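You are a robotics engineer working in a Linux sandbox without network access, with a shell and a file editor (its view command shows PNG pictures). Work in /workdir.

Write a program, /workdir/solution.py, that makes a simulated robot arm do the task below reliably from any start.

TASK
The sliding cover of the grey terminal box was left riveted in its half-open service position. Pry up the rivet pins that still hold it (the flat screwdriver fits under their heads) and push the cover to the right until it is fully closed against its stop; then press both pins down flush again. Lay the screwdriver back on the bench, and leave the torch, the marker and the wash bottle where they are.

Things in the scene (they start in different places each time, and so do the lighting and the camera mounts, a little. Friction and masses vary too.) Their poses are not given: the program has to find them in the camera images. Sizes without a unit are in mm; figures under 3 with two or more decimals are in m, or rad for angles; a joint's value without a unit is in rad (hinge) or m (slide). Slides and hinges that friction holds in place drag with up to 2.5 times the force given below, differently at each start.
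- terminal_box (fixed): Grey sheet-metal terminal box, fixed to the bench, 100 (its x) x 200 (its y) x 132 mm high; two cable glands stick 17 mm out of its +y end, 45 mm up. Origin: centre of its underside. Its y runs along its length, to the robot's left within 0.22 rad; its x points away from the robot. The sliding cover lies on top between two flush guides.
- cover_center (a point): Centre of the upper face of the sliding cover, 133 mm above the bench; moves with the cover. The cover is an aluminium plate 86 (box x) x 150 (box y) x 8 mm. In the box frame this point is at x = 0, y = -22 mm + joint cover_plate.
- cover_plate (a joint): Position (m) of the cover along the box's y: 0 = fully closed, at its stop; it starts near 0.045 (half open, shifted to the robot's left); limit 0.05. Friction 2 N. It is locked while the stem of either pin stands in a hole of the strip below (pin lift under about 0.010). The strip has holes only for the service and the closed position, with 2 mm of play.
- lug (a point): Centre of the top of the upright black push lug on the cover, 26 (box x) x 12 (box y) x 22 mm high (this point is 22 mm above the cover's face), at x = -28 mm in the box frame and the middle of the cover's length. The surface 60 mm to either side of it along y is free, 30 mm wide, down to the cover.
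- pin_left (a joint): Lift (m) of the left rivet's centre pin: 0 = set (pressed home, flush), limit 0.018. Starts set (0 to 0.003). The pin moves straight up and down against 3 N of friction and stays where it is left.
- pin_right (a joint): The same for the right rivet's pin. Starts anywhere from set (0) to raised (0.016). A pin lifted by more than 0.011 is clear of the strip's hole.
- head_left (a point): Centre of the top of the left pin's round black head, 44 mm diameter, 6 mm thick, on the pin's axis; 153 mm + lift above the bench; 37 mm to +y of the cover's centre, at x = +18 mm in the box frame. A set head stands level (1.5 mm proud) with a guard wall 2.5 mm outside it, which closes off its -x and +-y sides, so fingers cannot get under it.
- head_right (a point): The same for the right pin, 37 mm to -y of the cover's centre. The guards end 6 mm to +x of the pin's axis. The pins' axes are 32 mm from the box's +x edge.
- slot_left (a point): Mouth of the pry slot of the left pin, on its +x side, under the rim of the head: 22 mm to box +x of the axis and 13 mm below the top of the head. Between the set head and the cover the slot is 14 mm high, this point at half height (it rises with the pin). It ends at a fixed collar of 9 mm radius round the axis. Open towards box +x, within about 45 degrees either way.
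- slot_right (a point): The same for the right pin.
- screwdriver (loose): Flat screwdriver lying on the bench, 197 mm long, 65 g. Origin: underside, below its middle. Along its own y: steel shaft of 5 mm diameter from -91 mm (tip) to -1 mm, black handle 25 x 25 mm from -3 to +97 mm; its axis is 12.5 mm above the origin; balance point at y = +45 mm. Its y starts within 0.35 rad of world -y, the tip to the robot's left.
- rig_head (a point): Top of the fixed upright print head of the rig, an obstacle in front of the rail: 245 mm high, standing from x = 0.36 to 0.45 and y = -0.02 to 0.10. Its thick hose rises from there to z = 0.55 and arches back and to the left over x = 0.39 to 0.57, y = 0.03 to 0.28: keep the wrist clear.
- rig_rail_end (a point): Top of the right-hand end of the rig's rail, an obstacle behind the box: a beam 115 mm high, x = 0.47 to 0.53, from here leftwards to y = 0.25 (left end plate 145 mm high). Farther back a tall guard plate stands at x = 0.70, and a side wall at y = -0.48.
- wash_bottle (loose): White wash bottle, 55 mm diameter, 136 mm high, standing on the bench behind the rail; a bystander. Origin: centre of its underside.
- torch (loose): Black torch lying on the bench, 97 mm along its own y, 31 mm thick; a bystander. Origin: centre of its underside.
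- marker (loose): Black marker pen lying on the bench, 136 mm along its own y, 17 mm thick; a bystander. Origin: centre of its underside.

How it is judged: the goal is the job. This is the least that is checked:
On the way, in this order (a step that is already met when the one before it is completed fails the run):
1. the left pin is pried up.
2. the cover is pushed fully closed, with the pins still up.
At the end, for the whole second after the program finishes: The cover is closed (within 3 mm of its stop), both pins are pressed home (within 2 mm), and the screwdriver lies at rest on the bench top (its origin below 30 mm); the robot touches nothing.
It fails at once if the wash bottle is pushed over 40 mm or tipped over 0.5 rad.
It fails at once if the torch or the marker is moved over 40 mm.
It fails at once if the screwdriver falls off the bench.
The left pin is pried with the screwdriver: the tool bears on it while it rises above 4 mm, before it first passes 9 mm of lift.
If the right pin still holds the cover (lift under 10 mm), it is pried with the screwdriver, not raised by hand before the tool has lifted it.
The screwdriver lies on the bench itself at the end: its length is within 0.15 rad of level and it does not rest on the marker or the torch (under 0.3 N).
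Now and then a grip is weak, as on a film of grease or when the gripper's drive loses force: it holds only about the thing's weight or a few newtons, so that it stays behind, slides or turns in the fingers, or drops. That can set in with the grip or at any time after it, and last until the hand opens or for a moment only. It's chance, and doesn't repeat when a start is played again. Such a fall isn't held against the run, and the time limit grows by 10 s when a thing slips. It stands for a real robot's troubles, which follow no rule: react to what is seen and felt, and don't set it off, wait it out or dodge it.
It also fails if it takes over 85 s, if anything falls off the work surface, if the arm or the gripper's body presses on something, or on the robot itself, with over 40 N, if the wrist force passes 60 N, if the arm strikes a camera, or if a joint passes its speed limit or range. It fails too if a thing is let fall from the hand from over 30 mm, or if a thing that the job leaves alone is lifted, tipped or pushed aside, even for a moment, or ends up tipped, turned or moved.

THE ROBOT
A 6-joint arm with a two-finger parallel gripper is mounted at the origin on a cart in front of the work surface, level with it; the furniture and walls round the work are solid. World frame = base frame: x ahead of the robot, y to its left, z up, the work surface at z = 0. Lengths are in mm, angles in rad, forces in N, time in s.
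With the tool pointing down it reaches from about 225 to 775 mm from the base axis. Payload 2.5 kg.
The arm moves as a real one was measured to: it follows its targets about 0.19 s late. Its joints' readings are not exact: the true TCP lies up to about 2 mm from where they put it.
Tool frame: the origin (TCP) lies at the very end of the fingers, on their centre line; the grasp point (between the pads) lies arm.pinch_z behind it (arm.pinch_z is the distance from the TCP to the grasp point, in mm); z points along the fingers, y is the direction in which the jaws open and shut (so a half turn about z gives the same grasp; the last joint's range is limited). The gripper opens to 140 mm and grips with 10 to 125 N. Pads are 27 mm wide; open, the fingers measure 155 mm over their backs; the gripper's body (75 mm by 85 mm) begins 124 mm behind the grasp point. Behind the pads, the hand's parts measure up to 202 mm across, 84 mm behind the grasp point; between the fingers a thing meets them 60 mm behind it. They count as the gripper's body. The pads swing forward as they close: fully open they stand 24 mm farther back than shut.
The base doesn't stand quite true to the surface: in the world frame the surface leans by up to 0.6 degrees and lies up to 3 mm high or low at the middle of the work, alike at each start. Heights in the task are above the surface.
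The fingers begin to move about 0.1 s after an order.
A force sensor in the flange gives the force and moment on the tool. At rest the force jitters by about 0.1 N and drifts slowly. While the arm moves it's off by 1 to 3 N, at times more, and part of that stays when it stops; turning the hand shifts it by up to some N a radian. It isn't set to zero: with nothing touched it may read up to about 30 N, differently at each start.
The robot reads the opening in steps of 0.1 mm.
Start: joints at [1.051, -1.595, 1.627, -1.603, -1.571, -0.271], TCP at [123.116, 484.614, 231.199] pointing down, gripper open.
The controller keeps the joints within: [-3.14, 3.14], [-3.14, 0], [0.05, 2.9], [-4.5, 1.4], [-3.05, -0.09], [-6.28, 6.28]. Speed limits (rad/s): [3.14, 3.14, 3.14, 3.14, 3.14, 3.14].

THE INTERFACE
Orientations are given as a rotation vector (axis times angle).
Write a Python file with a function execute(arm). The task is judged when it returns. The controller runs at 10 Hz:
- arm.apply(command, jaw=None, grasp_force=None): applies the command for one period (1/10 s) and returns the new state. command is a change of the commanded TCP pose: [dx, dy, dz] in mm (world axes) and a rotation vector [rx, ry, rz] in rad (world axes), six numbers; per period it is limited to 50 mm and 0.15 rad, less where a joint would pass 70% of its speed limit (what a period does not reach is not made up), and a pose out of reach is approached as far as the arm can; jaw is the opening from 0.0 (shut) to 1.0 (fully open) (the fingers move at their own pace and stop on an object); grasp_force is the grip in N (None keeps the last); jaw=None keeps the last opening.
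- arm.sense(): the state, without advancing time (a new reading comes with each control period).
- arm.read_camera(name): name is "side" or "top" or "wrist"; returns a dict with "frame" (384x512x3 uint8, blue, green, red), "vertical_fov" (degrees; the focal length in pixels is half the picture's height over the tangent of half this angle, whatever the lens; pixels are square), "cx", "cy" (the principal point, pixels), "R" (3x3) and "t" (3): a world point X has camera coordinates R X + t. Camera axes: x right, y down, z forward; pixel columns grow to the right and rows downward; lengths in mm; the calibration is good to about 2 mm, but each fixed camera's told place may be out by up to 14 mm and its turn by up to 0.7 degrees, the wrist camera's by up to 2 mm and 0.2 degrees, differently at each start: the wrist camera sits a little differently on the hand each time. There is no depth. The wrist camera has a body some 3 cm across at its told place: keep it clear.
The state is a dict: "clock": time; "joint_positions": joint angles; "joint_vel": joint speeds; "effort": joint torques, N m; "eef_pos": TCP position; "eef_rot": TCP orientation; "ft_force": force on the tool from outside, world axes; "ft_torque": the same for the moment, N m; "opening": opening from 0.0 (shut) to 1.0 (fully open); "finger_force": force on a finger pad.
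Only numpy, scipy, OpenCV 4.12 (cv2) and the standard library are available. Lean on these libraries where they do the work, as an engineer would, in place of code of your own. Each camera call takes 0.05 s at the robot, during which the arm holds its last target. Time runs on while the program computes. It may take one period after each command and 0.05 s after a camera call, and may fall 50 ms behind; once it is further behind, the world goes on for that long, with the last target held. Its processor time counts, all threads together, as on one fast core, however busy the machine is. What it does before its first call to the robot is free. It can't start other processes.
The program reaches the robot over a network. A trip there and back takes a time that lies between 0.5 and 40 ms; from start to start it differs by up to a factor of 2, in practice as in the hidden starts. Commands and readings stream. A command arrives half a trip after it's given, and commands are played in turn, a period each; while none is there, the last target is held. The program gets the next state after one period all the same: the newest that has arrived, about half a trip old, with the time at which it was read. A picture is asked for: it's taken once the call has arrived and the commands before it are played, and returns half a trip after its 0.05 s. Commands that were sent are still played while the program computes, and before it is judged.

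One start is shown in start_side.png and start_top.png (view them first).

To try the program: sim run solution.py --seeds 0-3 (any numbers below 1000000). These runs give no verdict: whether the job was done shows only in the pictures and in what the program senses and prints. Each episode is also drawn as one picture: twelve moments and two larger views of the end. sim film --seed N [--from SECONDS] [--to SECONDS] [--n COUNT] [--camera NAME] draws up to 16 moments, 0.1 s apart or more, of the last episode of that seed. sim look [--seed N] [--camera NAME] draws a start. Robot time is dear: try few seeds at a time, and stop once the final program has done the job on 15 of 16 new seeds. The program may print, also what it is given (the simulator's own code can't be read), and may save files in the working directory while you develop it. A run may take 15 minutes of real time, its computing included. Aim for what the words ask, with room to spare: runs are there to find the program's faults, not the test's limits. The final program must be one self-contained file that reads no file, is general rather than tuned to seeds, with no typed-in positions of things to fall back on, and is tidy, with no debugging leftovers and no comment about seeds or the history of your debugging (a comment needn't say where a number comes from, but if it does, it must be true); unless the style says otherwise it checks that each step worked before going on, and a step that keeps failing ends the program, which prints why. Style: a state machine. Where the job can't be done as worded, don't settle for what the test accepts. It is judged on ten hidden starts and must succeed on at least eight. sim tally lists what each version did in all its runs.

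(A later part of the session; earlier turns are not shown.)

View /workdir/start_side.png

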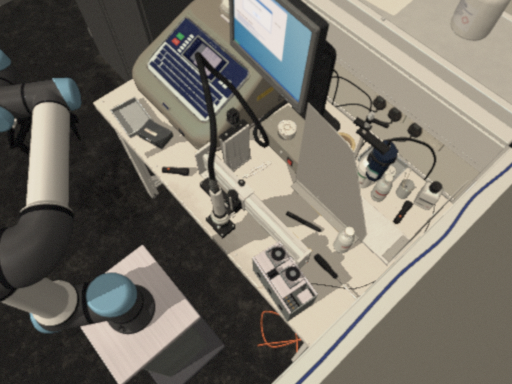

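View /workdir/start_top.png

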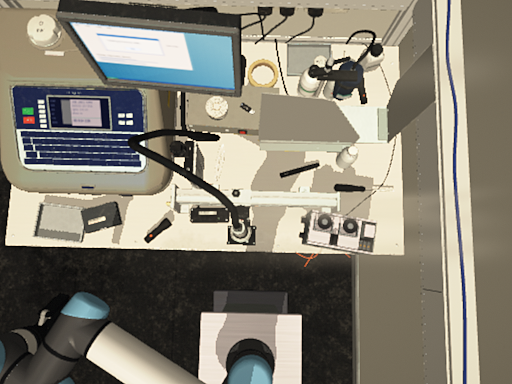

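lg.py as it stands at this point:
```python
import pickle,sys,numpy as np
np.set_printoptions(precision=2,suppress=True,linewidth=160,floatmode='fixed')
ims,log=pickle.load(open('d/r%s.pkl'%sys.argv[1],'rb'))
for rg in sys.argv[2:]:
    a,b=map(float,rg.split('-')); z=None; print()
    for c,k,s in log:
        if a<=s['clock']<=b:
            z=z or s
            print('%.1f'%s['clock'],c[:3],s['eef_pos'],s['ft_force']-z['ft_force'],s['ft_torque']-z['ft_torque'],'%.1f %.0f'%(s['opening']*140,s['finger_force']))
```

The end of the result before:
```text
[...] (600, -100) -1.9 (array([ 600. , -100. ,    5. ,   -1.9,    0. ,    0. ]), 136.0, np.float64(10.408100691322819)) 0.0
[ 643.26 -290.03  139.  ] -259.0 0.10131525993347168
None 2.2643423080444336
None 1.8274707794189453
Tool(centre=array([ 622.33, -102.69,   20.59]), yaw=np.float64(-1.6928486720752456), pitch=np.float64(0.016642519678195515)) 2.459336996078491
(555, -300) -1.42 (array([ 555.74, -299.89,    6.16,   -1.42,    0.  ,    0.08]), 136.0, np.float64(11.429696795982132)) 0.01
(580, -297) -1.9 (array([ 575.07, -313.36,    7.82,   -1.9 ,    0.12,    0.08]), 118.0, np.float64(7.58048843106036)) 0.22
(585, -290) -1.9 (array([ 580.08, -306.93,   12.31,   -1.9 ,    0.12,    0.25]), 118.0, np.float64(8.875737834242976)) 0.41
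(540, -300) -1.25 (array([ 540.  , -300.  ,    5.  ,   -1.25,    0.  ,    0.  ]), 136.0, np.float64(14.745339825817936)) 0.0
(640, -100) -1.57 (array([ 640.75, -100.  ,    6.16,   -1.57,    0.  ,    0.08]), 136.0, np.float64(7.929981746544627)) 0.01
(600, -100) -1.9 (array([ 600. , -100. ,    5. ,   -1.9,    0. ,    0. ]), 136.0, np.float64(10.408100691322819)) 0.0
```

```bash
cd /workdir; sim run dev.py --seeds 1,9,13,15
```

```text
seed 1: ran (49.53 s, 0.18 s of it while the program computed)
  peaks (forces smoothed over 0.04 s; joint_speed as a share of its limit): {'wrist_N': 24.53, 'joint_speed': 0.44}
  printed:
      0.0 s  survey
      6.3 s  find_tool
      7.2 s  grasp
     13.0 s  gauge_cover
     17.6 s  pry
     21.6 s  lay_down
     26.4 s  find_tool
     27.9 s  check_pins
     30.1 s  heads raised by 16.7 and 13.7
     30.1 s  push_cover
     36.8 s  the cover has moved 44.5 mm
     36.8 s  press_pins
     44.9 s  verify
     48.1 s  cover moved 44.7 mm, heads at -1.7 and -2.4 mm from the set left one
     48.1 s  done
    log r1 end 48.175
seed 9: ran (68.27 s, 0.24 s of it while the program computed)
  peaks (forces smoothed over 0.04 s; joint_speed as a share of its limit): {'wrist_N': 52.65, 'joint_speed': 0.44}
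  printed:
      0.0 s  survey
      6.1 s  find_tool
      7.0 s  grasp
     13.0 s  gauge_cover
     17.2 s  the tip does not meet the cover where it should
     17.2 s  lay_down
     21.9 s  find_tool
     23.6 s  grasp
     27.4 s  gauge_cover
     31.8 s  pry
     35.8 s  pry
     40.3 s  lay_down
     44.8 s  find_tool
     46.5 s  check_pins
     48.9 s  heads raised by 15.7 and 15.3
     48.9 s  push_cover
     55.3 s  the cover has moved 43.9 mm
     55.3 s  press_pins
     63.6 s  verify
     66.9 s  cover moved 45.3 mm, heads at -2.6 and -3.1 mm from the set left one
     66.9 s  done
    log r4 end 66.9667
seed 13: ran (55.3 s, 0.12 s of it while the program computed)
  peaks (forces smoothed over 0.04 s; joint_speed as a share of its limit): {'wrist_N': 21.93, 'joint_speed': 0.42}
  printed:
      0.0 s  survey
      6.2 s  find_tool
      7.1 s  grasp
     13.2 s  gauge_cover
     17.9 s  pry
     22.1 s  pry
     26.6 s  lay_down
     31.4 s  find_tool
     33.1 s  check_pins
     35.3 s  heads raised by 15.2 and 14.9
     35.3 s  push_cover
     42.0 s  the cover has moved 43.8 mm
     42.0 s  press_pins
     50.5 s  verify
     53.9 s  cover moved 45.4 mm, heads at -2.7 and -3.3 mm from the set left one
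     53.9 s  done
    log r2 end 53.9917
seed 15: ran (55.28 s, 0.08 s of it while the program computed)
  peaks (forces smoothed over 0.04 s; joint_speed as a share of its limit): {'wrist_N': 57.83, 'joint_speed': 0.37}
  printed:
      0.0 s  survey
      6.3 s  find_tool
      7.5 s  grasp
     13.1 s  the screwdriver is not in the hand
     13.1 s  find_tool
     14.0 s  grasp
     17.6 s  gauge_cover
     22.3 s  pry
     26.5 s  lay_down
     31.5 s  find_tool
     32.9 s  check_pins
     35.1 s  heads raised by 16.8 and 13.5
     35.1 s  push_cover
     41.9 s  the cover has moved 44.8 mm
     41.9 s  press_pins
     50.2 s  verify
     53.9 s  cover moved 45.3 mm, heads at -1.6 and -2.3 mm from the set left one
     53.9 s  done
    log r3 end 53.975
seed 1 drawn, picture: /workdir/pics/film_9_1.png
seed 9 drawn, picture: /workdir/pics/film_9_9.png
seed 13 drawn, picture: /workdir/pics/film_9_13.png
seed 15 drawn, picture: /workdir/pics/film_9_15.png
4 run
```

```bash
cd /workdir; cat > pk.py <<'E'
import pickle,sys,numpy as np
from scipy.ndimage import median_filter
for k in sys.argv[1:]:
    ims,log=pickle.load(open('d/r%s.pkl'%k,'rb'))
    F=np.array([s['ft_force'] for c,_,s in log]); t=np.array([s['clock'] for c,_,s in log])
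    n=np.linalg.norm(F-median_filter(F,(41,1),mode='nearest'),axis=1)
    print(k,[(round(float(t[i]),1),int(n[i])) for i in range(1,len(n)-1) if n[i]>13 and n[i]>=n[i-1] and n[i]>n[i+1]])
E
python3 pk.py 1 2 3 4; python3 lg.py 3 8.6-12.4 15.3-16.8;  python3 lg.py 4 8.6-12.2 15.8-17.3 20.3-22 25-26.6
```

```text
1 [(11.2, 20), (11.7, 13), (36.1, 22), (44.5, 23)]
2 [(11.3, 17), (41.4, 13), (46.1, 18), (50.1, 19)]
3 [(11.2, 17), (16.5, 57), (31.1, 32), (41.3, 15), (45.8, 17), (49.8, 20)]
4 [(11.2, 17), (11.7, 16), (26.1, 51), (26.4, 52), (44.4, 27), (54.7, 14), (63.2, 14)]

8.6 [  0.00   0.00 -12.73] [ 622.48 -100.39  196.13] [0.00 0.00 0.00] [0.00 0.00 0.00] 37.9 0
8.7 [  0.00   0.00 -19.10] [ 622.65 -100.49  188.85] [ 0.82  0.24 -0.13] [-0.00 -0.00 -0.00] 37.9 0
8.8 [  0.00   0.00 -19.10] [ 622.81 -100.55  175.86] [-0.29 -0.75 -2.30] [ 0.00 -0.00 -0.00] 37.9 0
8.9 [  0.00   0.00 -19.10] [ 622.87 -100.57  159.11] [-0.37 -0.76 -0.27] [-0.00 -0.00  0.00] 37.9 0
9.0 [  0.00   0.00 -19.10] [ 622.90 -100.58  140.86] [ 0.73 -0.77 -1.29] [ 0.01 -0.01 -0.01] 37.9 0
9.1 [  0.00   0.00 -19.10] [ 622.93 -100.60  122.05] [ 1.99 -0.58 -1.09] [-0.00  0.00  0.01] 37.9 0
9.2 [  0.00   0.00 -19.10] [ 622.92 -100.60  103.01] [ 0.22 -0.94 -0.98] [0.00 0.00 0.00] 37.9 0
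9.3 [  0.00   0.00 -19.10] [ 622.94 -100.59   83.98] [ 1.60 -1.03 -1.17] [ 0.01 -0.00 -0.01] 37.9 0
9.4 [  0.00   0.00 -19.10] [ 622.94 -100.60   64.89] [-0.03 -0.62 -1.16] [ 0.00 -0.00  0.00] 37.9 0
9.5 [  0.00   0.00 -12.73] [ 622.87 -100.58   45.93] [ 0.07 -0.70 -0.72] [-0.00 -0.02  0.00] 37.9 0
9.6 [ 0.00  0.00 -6.37] [ 622.63 -100.49   29.36] [-0.69 -1.39 -2.37] [ 0.00 -0.02 -0.00] 37.9 0
9.7 [0.00 0.00 0.00] [ 622.43 -100.42   17.68] [ 0.46 -0.82 -1.39] [-0.00 -0.01  0.00] 37.9 0
9.8 [0.00 0.00 0.00] [ 622.36 -100.39   11.56] [ 1.33 -1.23 -1.39] [-0.02 -0.02 -0.00] 37.9 0
9.9 [0.00 0.00 0.00] [ 622.34 -100.36    9.14] [ 0.72 -0.38 -0.73] [-0.01  0.00 -0.00] 37.9 0
10.0 [0.00 0.00 0.00] [ 622.38 -100.39    8.29] [ 0.92 -0.24 -0.80] [-0.01 -0.00  0.01] 37.9 0
10.1 [ 0.00  0.00 -0.80] [ 622.40 -100.39    7.96] [ 0.50 -0.69 -0.07] [-0.01 -0.01  0.00] 37.9 0
10.2 [ 0.00  0.00 -0.80] [ 622.42 -100.39    7.58] [ 0.65 -0.39 -0.40] [-0.02  0.01  0.01] 37.9 0
10.3 [ 0.00  0.00 -0.80] [ 622.42 -100.39    6.94] [ 0.33 -0.40 -0.60] [-0.01 -0.01  0.00] 37.9 0
10.4 [ 0.00  0.00 -0.80] [ 622.41 -100.41    6.20] [ 0.44 -0.75 -0.99] [-0.01 -0.00  0.00] 37.9 0
10.5 [ 0.00  0.00 -0.80] [ 622.40 -100.39    5.40] [ 0.45 -0.69 -0.17] [-0.01 -0.01  0.00] 37.9 0
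10.6 [ 0.00  0.00 -0.80] [ 622.40 -100.40    4.60] [ 0.39 -0.43 -0.23] [-0.00  0.00 -0.00] 37.9 0
10.7 [ 0.00  0.00 -0.80] [ 622.41 -100.39    3.81] [ 0.89 -0.90 -0.71] [0.01 0.01 0.00] 37.9 0
10.8 [ 0.00  0.00 -0.80] [ 622.41 -100.38    3.03] [ 0.74 -0.41 -0.94] [ 0.00 -0.00 -0.01] 37.9 0
10.9 [ 0.00  0.00 -0.80] [ 622.42 -100.40    2.23] [ 0.30 -0.48 -0.97] [ 0.00 -0.02 -0.01] 37.9 0
11.0 [ 0.00  0.00 -0.80] [ 622.41 -100.40    1.42] [ 0.34 -0.39 -0.80] [ 0.00 -0.01 -0.00] 37.9 0
11.1 [ 0.00  0.00 -0.80] [ 622.48 -100.43    0.84] [-3.14  0.47  9.43] [0.47 1.34 0.00] 37.9 5
11.2 [0.00 0.00 3.81] [ 622.57 -100.45    0.78] [-5.61  1.17 15.45] [ 0.82  2.42 -0.01] 38.1 8
11.3 [0.00 0.00 0.27] [ 622.43 -100.39    1.17] [ 0.44 -0.99 -0.41] [0.01 0.00 0.00] 37.9 0
11.4 [0.00 0.00 0.27] [ 622.44 -100.40    2.15] [ 0.66 -1.07 -1.21] [ 0.02 -0.00  0.00] 37.9 0
11.5 [0.00 0.00 0.27] [ 622.42 -100.41    2.84] [ 0.79 -1.30 -0.56] [ 0.02  0.01 -0.00] 37.9 0
11.6 [0.00 0.00 0.00] [ 622.42 -100.40    3.27] [ 0.77 -0.59 -0.73] [ 0.02 -0.00 -0.00] 37.9 0
11.7 [0.00 0.00 0.00] [ 622.62 -100.49    3.78] [-1.79 -0.08  6.56] [ 0.16  0.76 -0.00] 21.6 75
11.8 [0.00 0.00 0.00] [ 622.80 -100.53    4.11] [ 0.79 -0.90  3.49] [0.08 0.01 0.01] 19.6 119
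11.9 [0.00 0.00 0.00] [ 622.80 -100.54    4.11] [ 1.19 -0.86  3.57] [ 0.00 -0.04  0.03] 19.6 119
12.0 [0.00 0.00 0.00] [ 622.43 -100.39    3.72] [ 0.59 -0.89 -1.82] [0.02 0.01 0.00] 24.4 12
12.2 [0.00 0.00 8.13] [ 622.34 -100.36    3.81] [ 0.82 -0.92 -1.65] [ 0.01 -0.05 -0.00] 24.9 2
12.3 [ 0.00  0.00 16.27] [ 622.22 -100.32    7.00] [ 0.47 -0.67 -2.27] [ 0.01 -0.04  0.01] 24.9 1
12.4 [ 0.00  0.00 24.40] [ 622.23 -100.34   16.32] [ 1.09 -1.59 -2.75] [ 0.01 -0.04  0.00] 24.9 1

15.3 [  0.00   0.00 -19.52] [ 624.55 -100.85  158.23] [0.00 0.00 0.00] [0.00 0.00 0.00] 37.9 0
15.4 [  0.00   0.00 -19.52] [ 624.59 -100.88  139.59] [-0.08 -1.10  0.86] [ 0.00 -0.01  0.01] 37.9 0
15.5 [  0.00   0.00 -19.52] [ 624.60 -100.89  120.35] [-0.67 -0.16 -0.33] [-0.02 -0.01 -0.01] 37.9 0
15.6 [  0.00   0.00 -19.52] [ 624.61 -100.89  100.94] [-1.72  1.15 -1.66] [-0.02 -0.00  0.01] 37.9 0
15.7 [  0.00   0.00 -19.52] [ 624.60 -100.90   81.44] [ 0.36  0.18 -2.04] [-0.00 -0.01 -0.02] 37.9 0
15.8 [  0.00   0.00 -19.52] [ 624.60 -100.88   61.92] [ 0.31  1.05 -1.56] [ 0.00 -0.01 -0.01] 37.9 0
15.9 [  0.00   0.00 -13.01] [ 624.54 -100.87   42.57] [-0.77 -1.96 -0.89] [-0.01 -0.02 -0.01] 37.9 0
16.0 [ 0.00  0.00 -6.51] [ 624.30 -100.77   25.64] [-1.00 -0.86 -1.82] [ 0.00 -0.00 -0.00] 37.9 0
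16.1 [0.00 0.00 0.00] [ 624.09 -100.69   13.70] [-0.32 -0.27 -2.25] [-0.00 -0.02  0.00] 37.9 0
16.2 [0.00 0.00 0.00] [ 624.37 -100.79    7.99] [-4.86  1.98 21.57] [ 0.55  1.47 -0.01] 21.4 69
16.3 [0.00 0.00 0.00] [ 625.71 -101.20    8.23] [-12.30   4.90  47.29] [ 1.68  4.47 -0.04] 19.0 121
16.4 [0.00 0.00 0.00] [ 626.09 -101.30    8.18] [-13.42   4.82  52.12] [ 1.84  4.88 -0.05] 19.0 122
16.5 [0.00 0.00 0.00] [ 626.21 -101.31    8.15] [-14.06   5.28  53.65] [ 1.90  5.01 -0.06] 19.0 122
16.7 [0.00 0.00 8.13] [ 626.19 -101.32    8.26] [-11.07   3.89  45.22] [ 1.53  3.89 -0.04] 19.0 121

8.7 [  0.00   0.00 -19.10] [ 562.60 -323.95  158.05] [0.00 0.00 0.00] [0.00 0.00 0.00] 37.9 0
8.8 [  0.00   0.00 -19.10] [ 562.61 -323.97  139.72] [-0.46 -0.60  1.07] [ 0.01 -0.01 -0.00] 37.9 0
8.8 [  0.00   0.00 -19.10] [ 562.64 -323.98  120.89] [ 0.90 -1.42  0.26] [0.01 0.00 0.00] 37.9 0
8.9 [  0.00   0.00 -19.10] [ 562.62 -323.99  101.79] [-0.19 -0.17 -0.75] [-0.00 -0.01  0.01] 37.9 0
9.1 [  0.00   0.00 -19.10] [ 562.64 -323.98   82.79] [ 0.34 -1.46 -1.03] [ 0.01 -0.00 -0.00] 37.9 0
9.2 [  0.00   0.00 -19.10] [ 562.63 -323.99   63.71] [ 0.10 -0.16  0.92] [ 0.01 -0.01 -0.00] 37.9 0
9.2 [  0.00   0.00 -12.73] [ 562.57 -323.93   44.83] [-0.31 -1.63  0.25] [ 0.01 -0.01 -0.00] 37.9 0
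9.3 [ 0.00  0.00 -6.37] [ 562.38 -323.78   28.60] [ 0.23 -0.55 -0.82] [ 0.00 -0.00  0.00] 37.9 0
9.4 [0.00 0.00 0.00] [ 562.22 -323.63   17.34] [-0.47 -1.19 -1.06] [ 0.01 -0.00  0.00] 37.9 0
9.6 [0.00 0.00 0.00] [ 562.17 -323.59   11.65] [ 0.78 -0.92 -0.05] [ 0.00 -0.01 -0.00] 37.9 0
9.7 [0.00 0.00 0.00] [ 562.17 -323.57    9.43] [ 0.26 -0.72  0.19] [ 0.01 -0.01 -0.00] 37.9 0
9.8 [0.00 0.00 0.00] [ 562.20 -323.59    8.67] [ 0.24 -0.80  0.82] [ 0.01 -0.01 -0.00] 37.9 0
9.8 [ 0.00  0.00 -0.80] [ 562.22 -323.63    8.37] [ 0.47 -1.03  1.12] [ 0.01 -0.01  0.00] 37.9 0
9.9 [ 0.00  0.00 -0.80] [ 562.22 -323.61    7.92] [ 0.57 -0.72  0.62] [ 0.00 -0.01  0.00] 37.9 0
10.1 [ 0.00  0.00 -0.80] [ 562.23 -323.62    7.30] [-0.06 -0.48  0.67] [ 0.01 -0.01 -0.00] 37.9 0
10.2 [ 0.00  0.00 -0.80] [ 562.23 -323.63    6.53] [-0.14 -1.03  0.25] [-0.01 -0.00  0.00] 37.9 0
10.2 [ 0.00  0.00 -0.80] [ 562.23 -323.62    5.77] [ 0.42 -0.55  0.56] [ 0.00 -0.01 -0.00] 37.9 0
10.3 [ 0.00  0.00 -0.80] [ 562.23 -323.63    4.97] [ 0.37 -1.00  0.45] [-0.00  0.00 -0.00] 37.9 0
10.4 [ 0.00  0.00 -0.80] [ 562.22 -323.62    4.16] [ 0.29 -0.47  0.51] [ 0.01 -0.00 -0.01] 37.9 0
10.6 [ 0.00  0.00 -0.80] [ 562.23 -323.62    3.37] [ 0.24 -0.64  0.59] [ 0.00 -0.00 -0.00] 37.9 0
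10.7 [ 0.00  0.00 -0.80] [ 562.23 -323.63    2.59] [ 0.52 -0.82  0.05] [ 0.01 -0.01  0.00] 37.9 0
10.8 [ 0.00  0.00 -0.80] [ 562.21 -323.62    1.75] [ 0.35 -0.62  0.75] [ 0.00 -0.01  0.00] 37.9 0
10.8 [ 0.00  0.00 -0.80] [ 562.23 -323.62    0.96] [ 0.46 -0.81  1.26] [ 0.00 -0.01 -0.00] 37.9 0
10.9 [ 0.00  0.00 -0.80] [ 562.23 -323.62    0.17] [ 0.52 -1.00  1.00] [ 0.00 -0.01 -0.00] 37.9 0
11.1 [ 0.00  0.00 -0.80] [ 562.31 -323.68   -0.20] [-3.43  2.67 13.51] [ 1.25  1.51 -0.02] 38.1 6
11.2 [0.00 0.00 3.97] [ 562.37 -323.73   -0.22] [-5.00  3.57 16.60] [ 1.69  2.11 -0.03] 38.1 8
11.2 [0.00 0.00 0.27] [ 562.25 -323.62    0.16] [ 0.69 -0.76  0.22] [-0.00 -0.01  0.00] 37.9 0
11.3 [0.00 0.00 0.27] [ 562.24 -323.63    1.16] [ 0.14 -0.71  0.16] [ 0.00 -0.01 -0.00] 37.9 0
11.4 [0.00 0.00 0.27] [ 562.25 -323.63    1.84] [ 0.38 -0.76  0.44] [-0.00  0.00 -0.00] 37.9 0
11.6 [0.00 0.00 0.00] [ 562.24 -323.62    2.27] [ 0.50 -0.91  0.37] [-0.00  0.01  0.00] 37.9 0
11.7 [0.00 0.00 0.00] [ 562.48 -323.84    2.92] [-2.55  1.56 16.94] [ 1.08  1.22 -0.02] 20.4 102
11.8 [0.00 0.00 0.00] [ 562.57 -323.87    3.11] [ 0.52 -0.78  4.89] [ 0.04 -0.04 -0.00] 19.6 119
11.8 [0.00 0.00 0.00] [ 562.57 -323.88    3.11] [ 0.51 -0.72  4.64] [ 0.05 -0.06 -0.03] 19.6 118
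11.9 [0.00 0.00 0.00] [ 562.28 -323.66    2.71] [ 0.63 -1.03  0.28] [ 0.00 -0.01 -0.01] 24.0 24
12.1 [0.00 0.00 8.19] [ 562.15 -323.56    2.89] [ 0.07 -0.53 -1.44] [-0.01  0.01 -0.01] 24.0 22

15.8 [ 0.00  0.00 -1.00] [ 557.29 -191.67  159.12] [0.00 0.00 0.00] [0.00 0.00 0.00] 24.0 22
15.9 [ 0.00  0.00 -1.00] [ 557.30 -191.66  158.56] [ 0.11 -0.08 -0.39] [0.02 0.01 0.00] 24.0 22
16.0 [ 0.00  0.00 -1.00] [ 557.29 -191.68  157.74] [-0.48 -0.52 -0.48] [ 0.00  0.00 -0.00] 24.0 22
16.1 [ 0.00  0.00 -1.00] [ 557.28 -191.67  156.80] [ 0.01  0.01 -0.74] [ 0.00 -0.00 -0.00] 24.0 22
16.2 [ 0.00  0.00 -1.00] [ 557.28 -191.66  155.83] [-0.06 -0.26 -0.94] [ 0.01  0.00 -0.00] 24.0 22
16.3 [ 0.00  0.00 -1.00] [ 557.28 -191.69  154.83] [-0.05 -0.24 -0.44] [ 0.00  0.01 -0.01] 24.0 22
16.4 [ 0.00  0.00 -1.00] [ 557.29 -191.68  153.84] [-0.40 -0.11 -0.54] [ 0.01  0.00 -0.00] 24.0 22
16.5 [ 0.00  0.00 -1.00] [ 557.28 -191.67  152.83] [-0.28 -0.41 -0.69] [ 0.01  0.00 -0.01] 24.0 22
16.6 [ 0.00  0.00 -1.00] [ 557.29 -191.67  151.84] [-0.26 -0.40 -0.85] [ 0.01  0.01 -0.00] 24.0 22
16.7 [ 0.00  0.00 -1.00] [ 557.28 -191.67  150.82] [-0.49 -0.34 -0.58] [ 0.01  0.00 -0.01] 24.0 22
16.8 [ 0.00  0.00 -1.00] [ 557.29 -191.67  149.84] [ 0.02 -0.47 -0.42] [ 0.00 -0.00  0.00] 24.0 22
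16.9 [ 0.00  0.00 -1.00] [ 557.29 -191.68  148.85] [ 0.28 -0.83 -0.82] [ 0.01  0.00 -0.00] 24.0 22
17.0 [ 0.00  0.00 -1.00] [ 557.29 -191.68  147.86] [ 0.06 -0.26 -0.90] [ 0.01  0.01 -0.01] 24.0 21
17.1 [0.00 0.00 0.00] [ 557.27 -191.67  146.86] [ 0.23 -0.76 -0.37] [ 0.01  0.00 -0.00] 24.0 21
17.2 [0.00 0.00 0.00] [ 557.27 -191.67  146.29] [-0.27 -0.44 -1.00] [ 0.01  0.01 -0.00] 24.0 21

20.4 [0.00 0.00 0.00] [ 562.00 -324.03   41.32] [0.00 0.00 0.00] [0.00 0.00 0.00] 24.0 21
20.5 [ 0.00  0.00 -3.22] [ 561.98 -324.02   35.72] [ 1.02 -1.29  1.83] [ 0.01 -0.02 -0.02] 24.0 21
20.6 [ 0.00  0.00 -3.22] [ 562.02 -324.07   32.26] [ 0.09 -1.13  1.39] [ 0.01 -0.01 -0.02] 24.0 21
20.7 [ 0.00  0.00 -3.22] [ 562.01 -324.08   29.01] [ 0.88 -0.89  1.76] [ 0.00 -0.00 -0.01] 24.0 21
20.8 [ 0.00  0.00 -3.22] [ 562.02 -324.06   25.79] [ 0.27 -1.40  1.90] [-0.00 -0.00 -0.02] 24.0 21
20.9 [ 0.00  0.00 -3.22] [ 562.01 -324.07   22.57] [ 0.38 -0.43  1.79] [ 0.00 -0.00 -0.01] 24.0 21
21.0 [ 0.00  0.00 -3.22] [ 562.03 -324.06   19.35] [ 0.20 -1.88  1.31] [ 0.00  0.00 -0.02] 24.0 21
21.1 [ 0.00  0.00 -3.22] [ 562.02 -324.06   16.13] [ 0.24 -1.05  1.47] [-0.00 -0.01 -0.01] 24.0 21
21.2 [ 0.00  0.00 -3.22] [ 562.01 -324.05   12.90] [-0.11 -1.08  1.26] [-0.00  0.01 -0.01] 24.0 21
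21.3 [ 0.00  0.00 -3.22] [ 562.01 -324.05    9.69] [ 0.54 -0.93  1.43] [ 0.00 -0.00 -0.01] 24.0 21
21.4 [0.00 0.00 0.00] [ 561.99 -324.04    6.56] [-0.18 -1.39  1.78] [-0.01  0.02 -0.02] 24.0 21
21.5 [0.00 0.00 0.00] [ 562.16 -324.31    5.14] [-1.01 -1.64  7.81] [0.13 0.28 0.05] 24.0 22
21.6 [0.00 0.00 0.00] [ 562.24 -324.42    4.54] [-0.76 -2.00  7.34] [0.04 0.22 0.03] 24.0 22
21.7 [0.00 0.00 0.00] [ 562.05 -324.11    3.84] [ 0.16 -0.41  1.87] [ 0.01  0.01 -0.01] 37.8 0
21.8 [0.00 0.00 0.00] [ 562.05 -324.09    3.67] [ 0.15 -0.51  2.03] [ 0.00 -0.01 -0.02] 37.9 0
21.9 [0.00 0.00 0.00] [ 562.05 -324.09    3.62] [ 0.21 -0.96  1.70] [ 0.01 -0.01 -0.01] 37.9 0
22.0 [0.00 0.00 0.00] [ 562.05 -324.10    3.62] [ 0.32 -0.77  2.11] [ 0.01 -0.01 -0.02] 37.9 0

25.1 [  0.00   0.00 -19.66] [ 561.40 -324.67  174.28] [0.00 0.00 0.00] [0.00 0.00 0.00] 37.9 0
25.2 [  0.00   0.00 -19.66] [ 561.44 -324.71  156.84] [-0.34 -0.64 -0.23] [ 0.00 -0.01  0.00] 37.9 0
25.3 [  0.00   0.00 -19.66] [ 561.47 -324.74  137.97] [-0.50 -0.72 -0.68] [-0.00  0.00  0.00] 37.9 0
25.4 [  0.00   0.00 -19.66] [ 561.49 -324.75  118.58] [-1.16 -0.76  0.38] [ 0.01 -0.00 -0.00] 37.9 0
25.5 [  0.00   0.00 -19.66] [ 561.47 -324.75   98.94] [-0.27 -0.23  0.40] [ 0.00 -0.01 -0.01] 37.9 0
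25.6 [  0.00   0.00 -19.66] [ 561.49 -324.74   79.35] [ 0.04 -1.77 -0.30] [-0.00 -0.00 -0.00] 37.9 0
25.7 [  0.00   0.00 -19.66] [ 561.47 -324.75   59.70] [ 0.56 -1.09 -1.22] [ 0.01 -0.02 -0.01] 37.9 0
25.8 [  0.00   0.00 -13.11] [ 561.41 -324.69   40.26] [-0.34 -1.72 -1.51] [-0.00 -0.01 -0.00] 37.9 0
25.9 [ 0.00  0.00 -6.55] [ 561.21 -324.53   23.55] [ 0.39 -1.21 -2.04] [-0.00 -0.00 -0.01] 37.9 0
26.0 [0.00 0.00 0.00] [ 561.04 -324.38   11.98] [ 0.67 -0.14 -0.73] [ 0.00 -0.01  0.00] 37.9 0
26.1 [0.00 0.00 0.00] [ 561.54 -324.77    7.12] [-9.04  8.33 48.50] [3.18 3.65 0.05] 20.2 96
26.2 [0.00 0.00 0.00] [ 562.58 -325.51    7.21] [-6.13  5.86 44.22] [2.53 2.60 0.12] 19.0 121
26.3 [0.00 0.00 0.00] [ 562.91 -325.73    7.17] [-7.20  7.05 48.12] [2.79 2.89 0.15] 19.0 122
26.4 [0.00 0.00 0.00] [ 563.02 -325.83    7.15] [-7.99  6.82 49.61] [2.88 2.97 0.16] 19.0 122
26.6 [0.00 0.00 8.19] [ 562.96 -325.75    7.26] [-4.22  3.91 37.92] [1.84 1.70 0.15] 19.0 121
```

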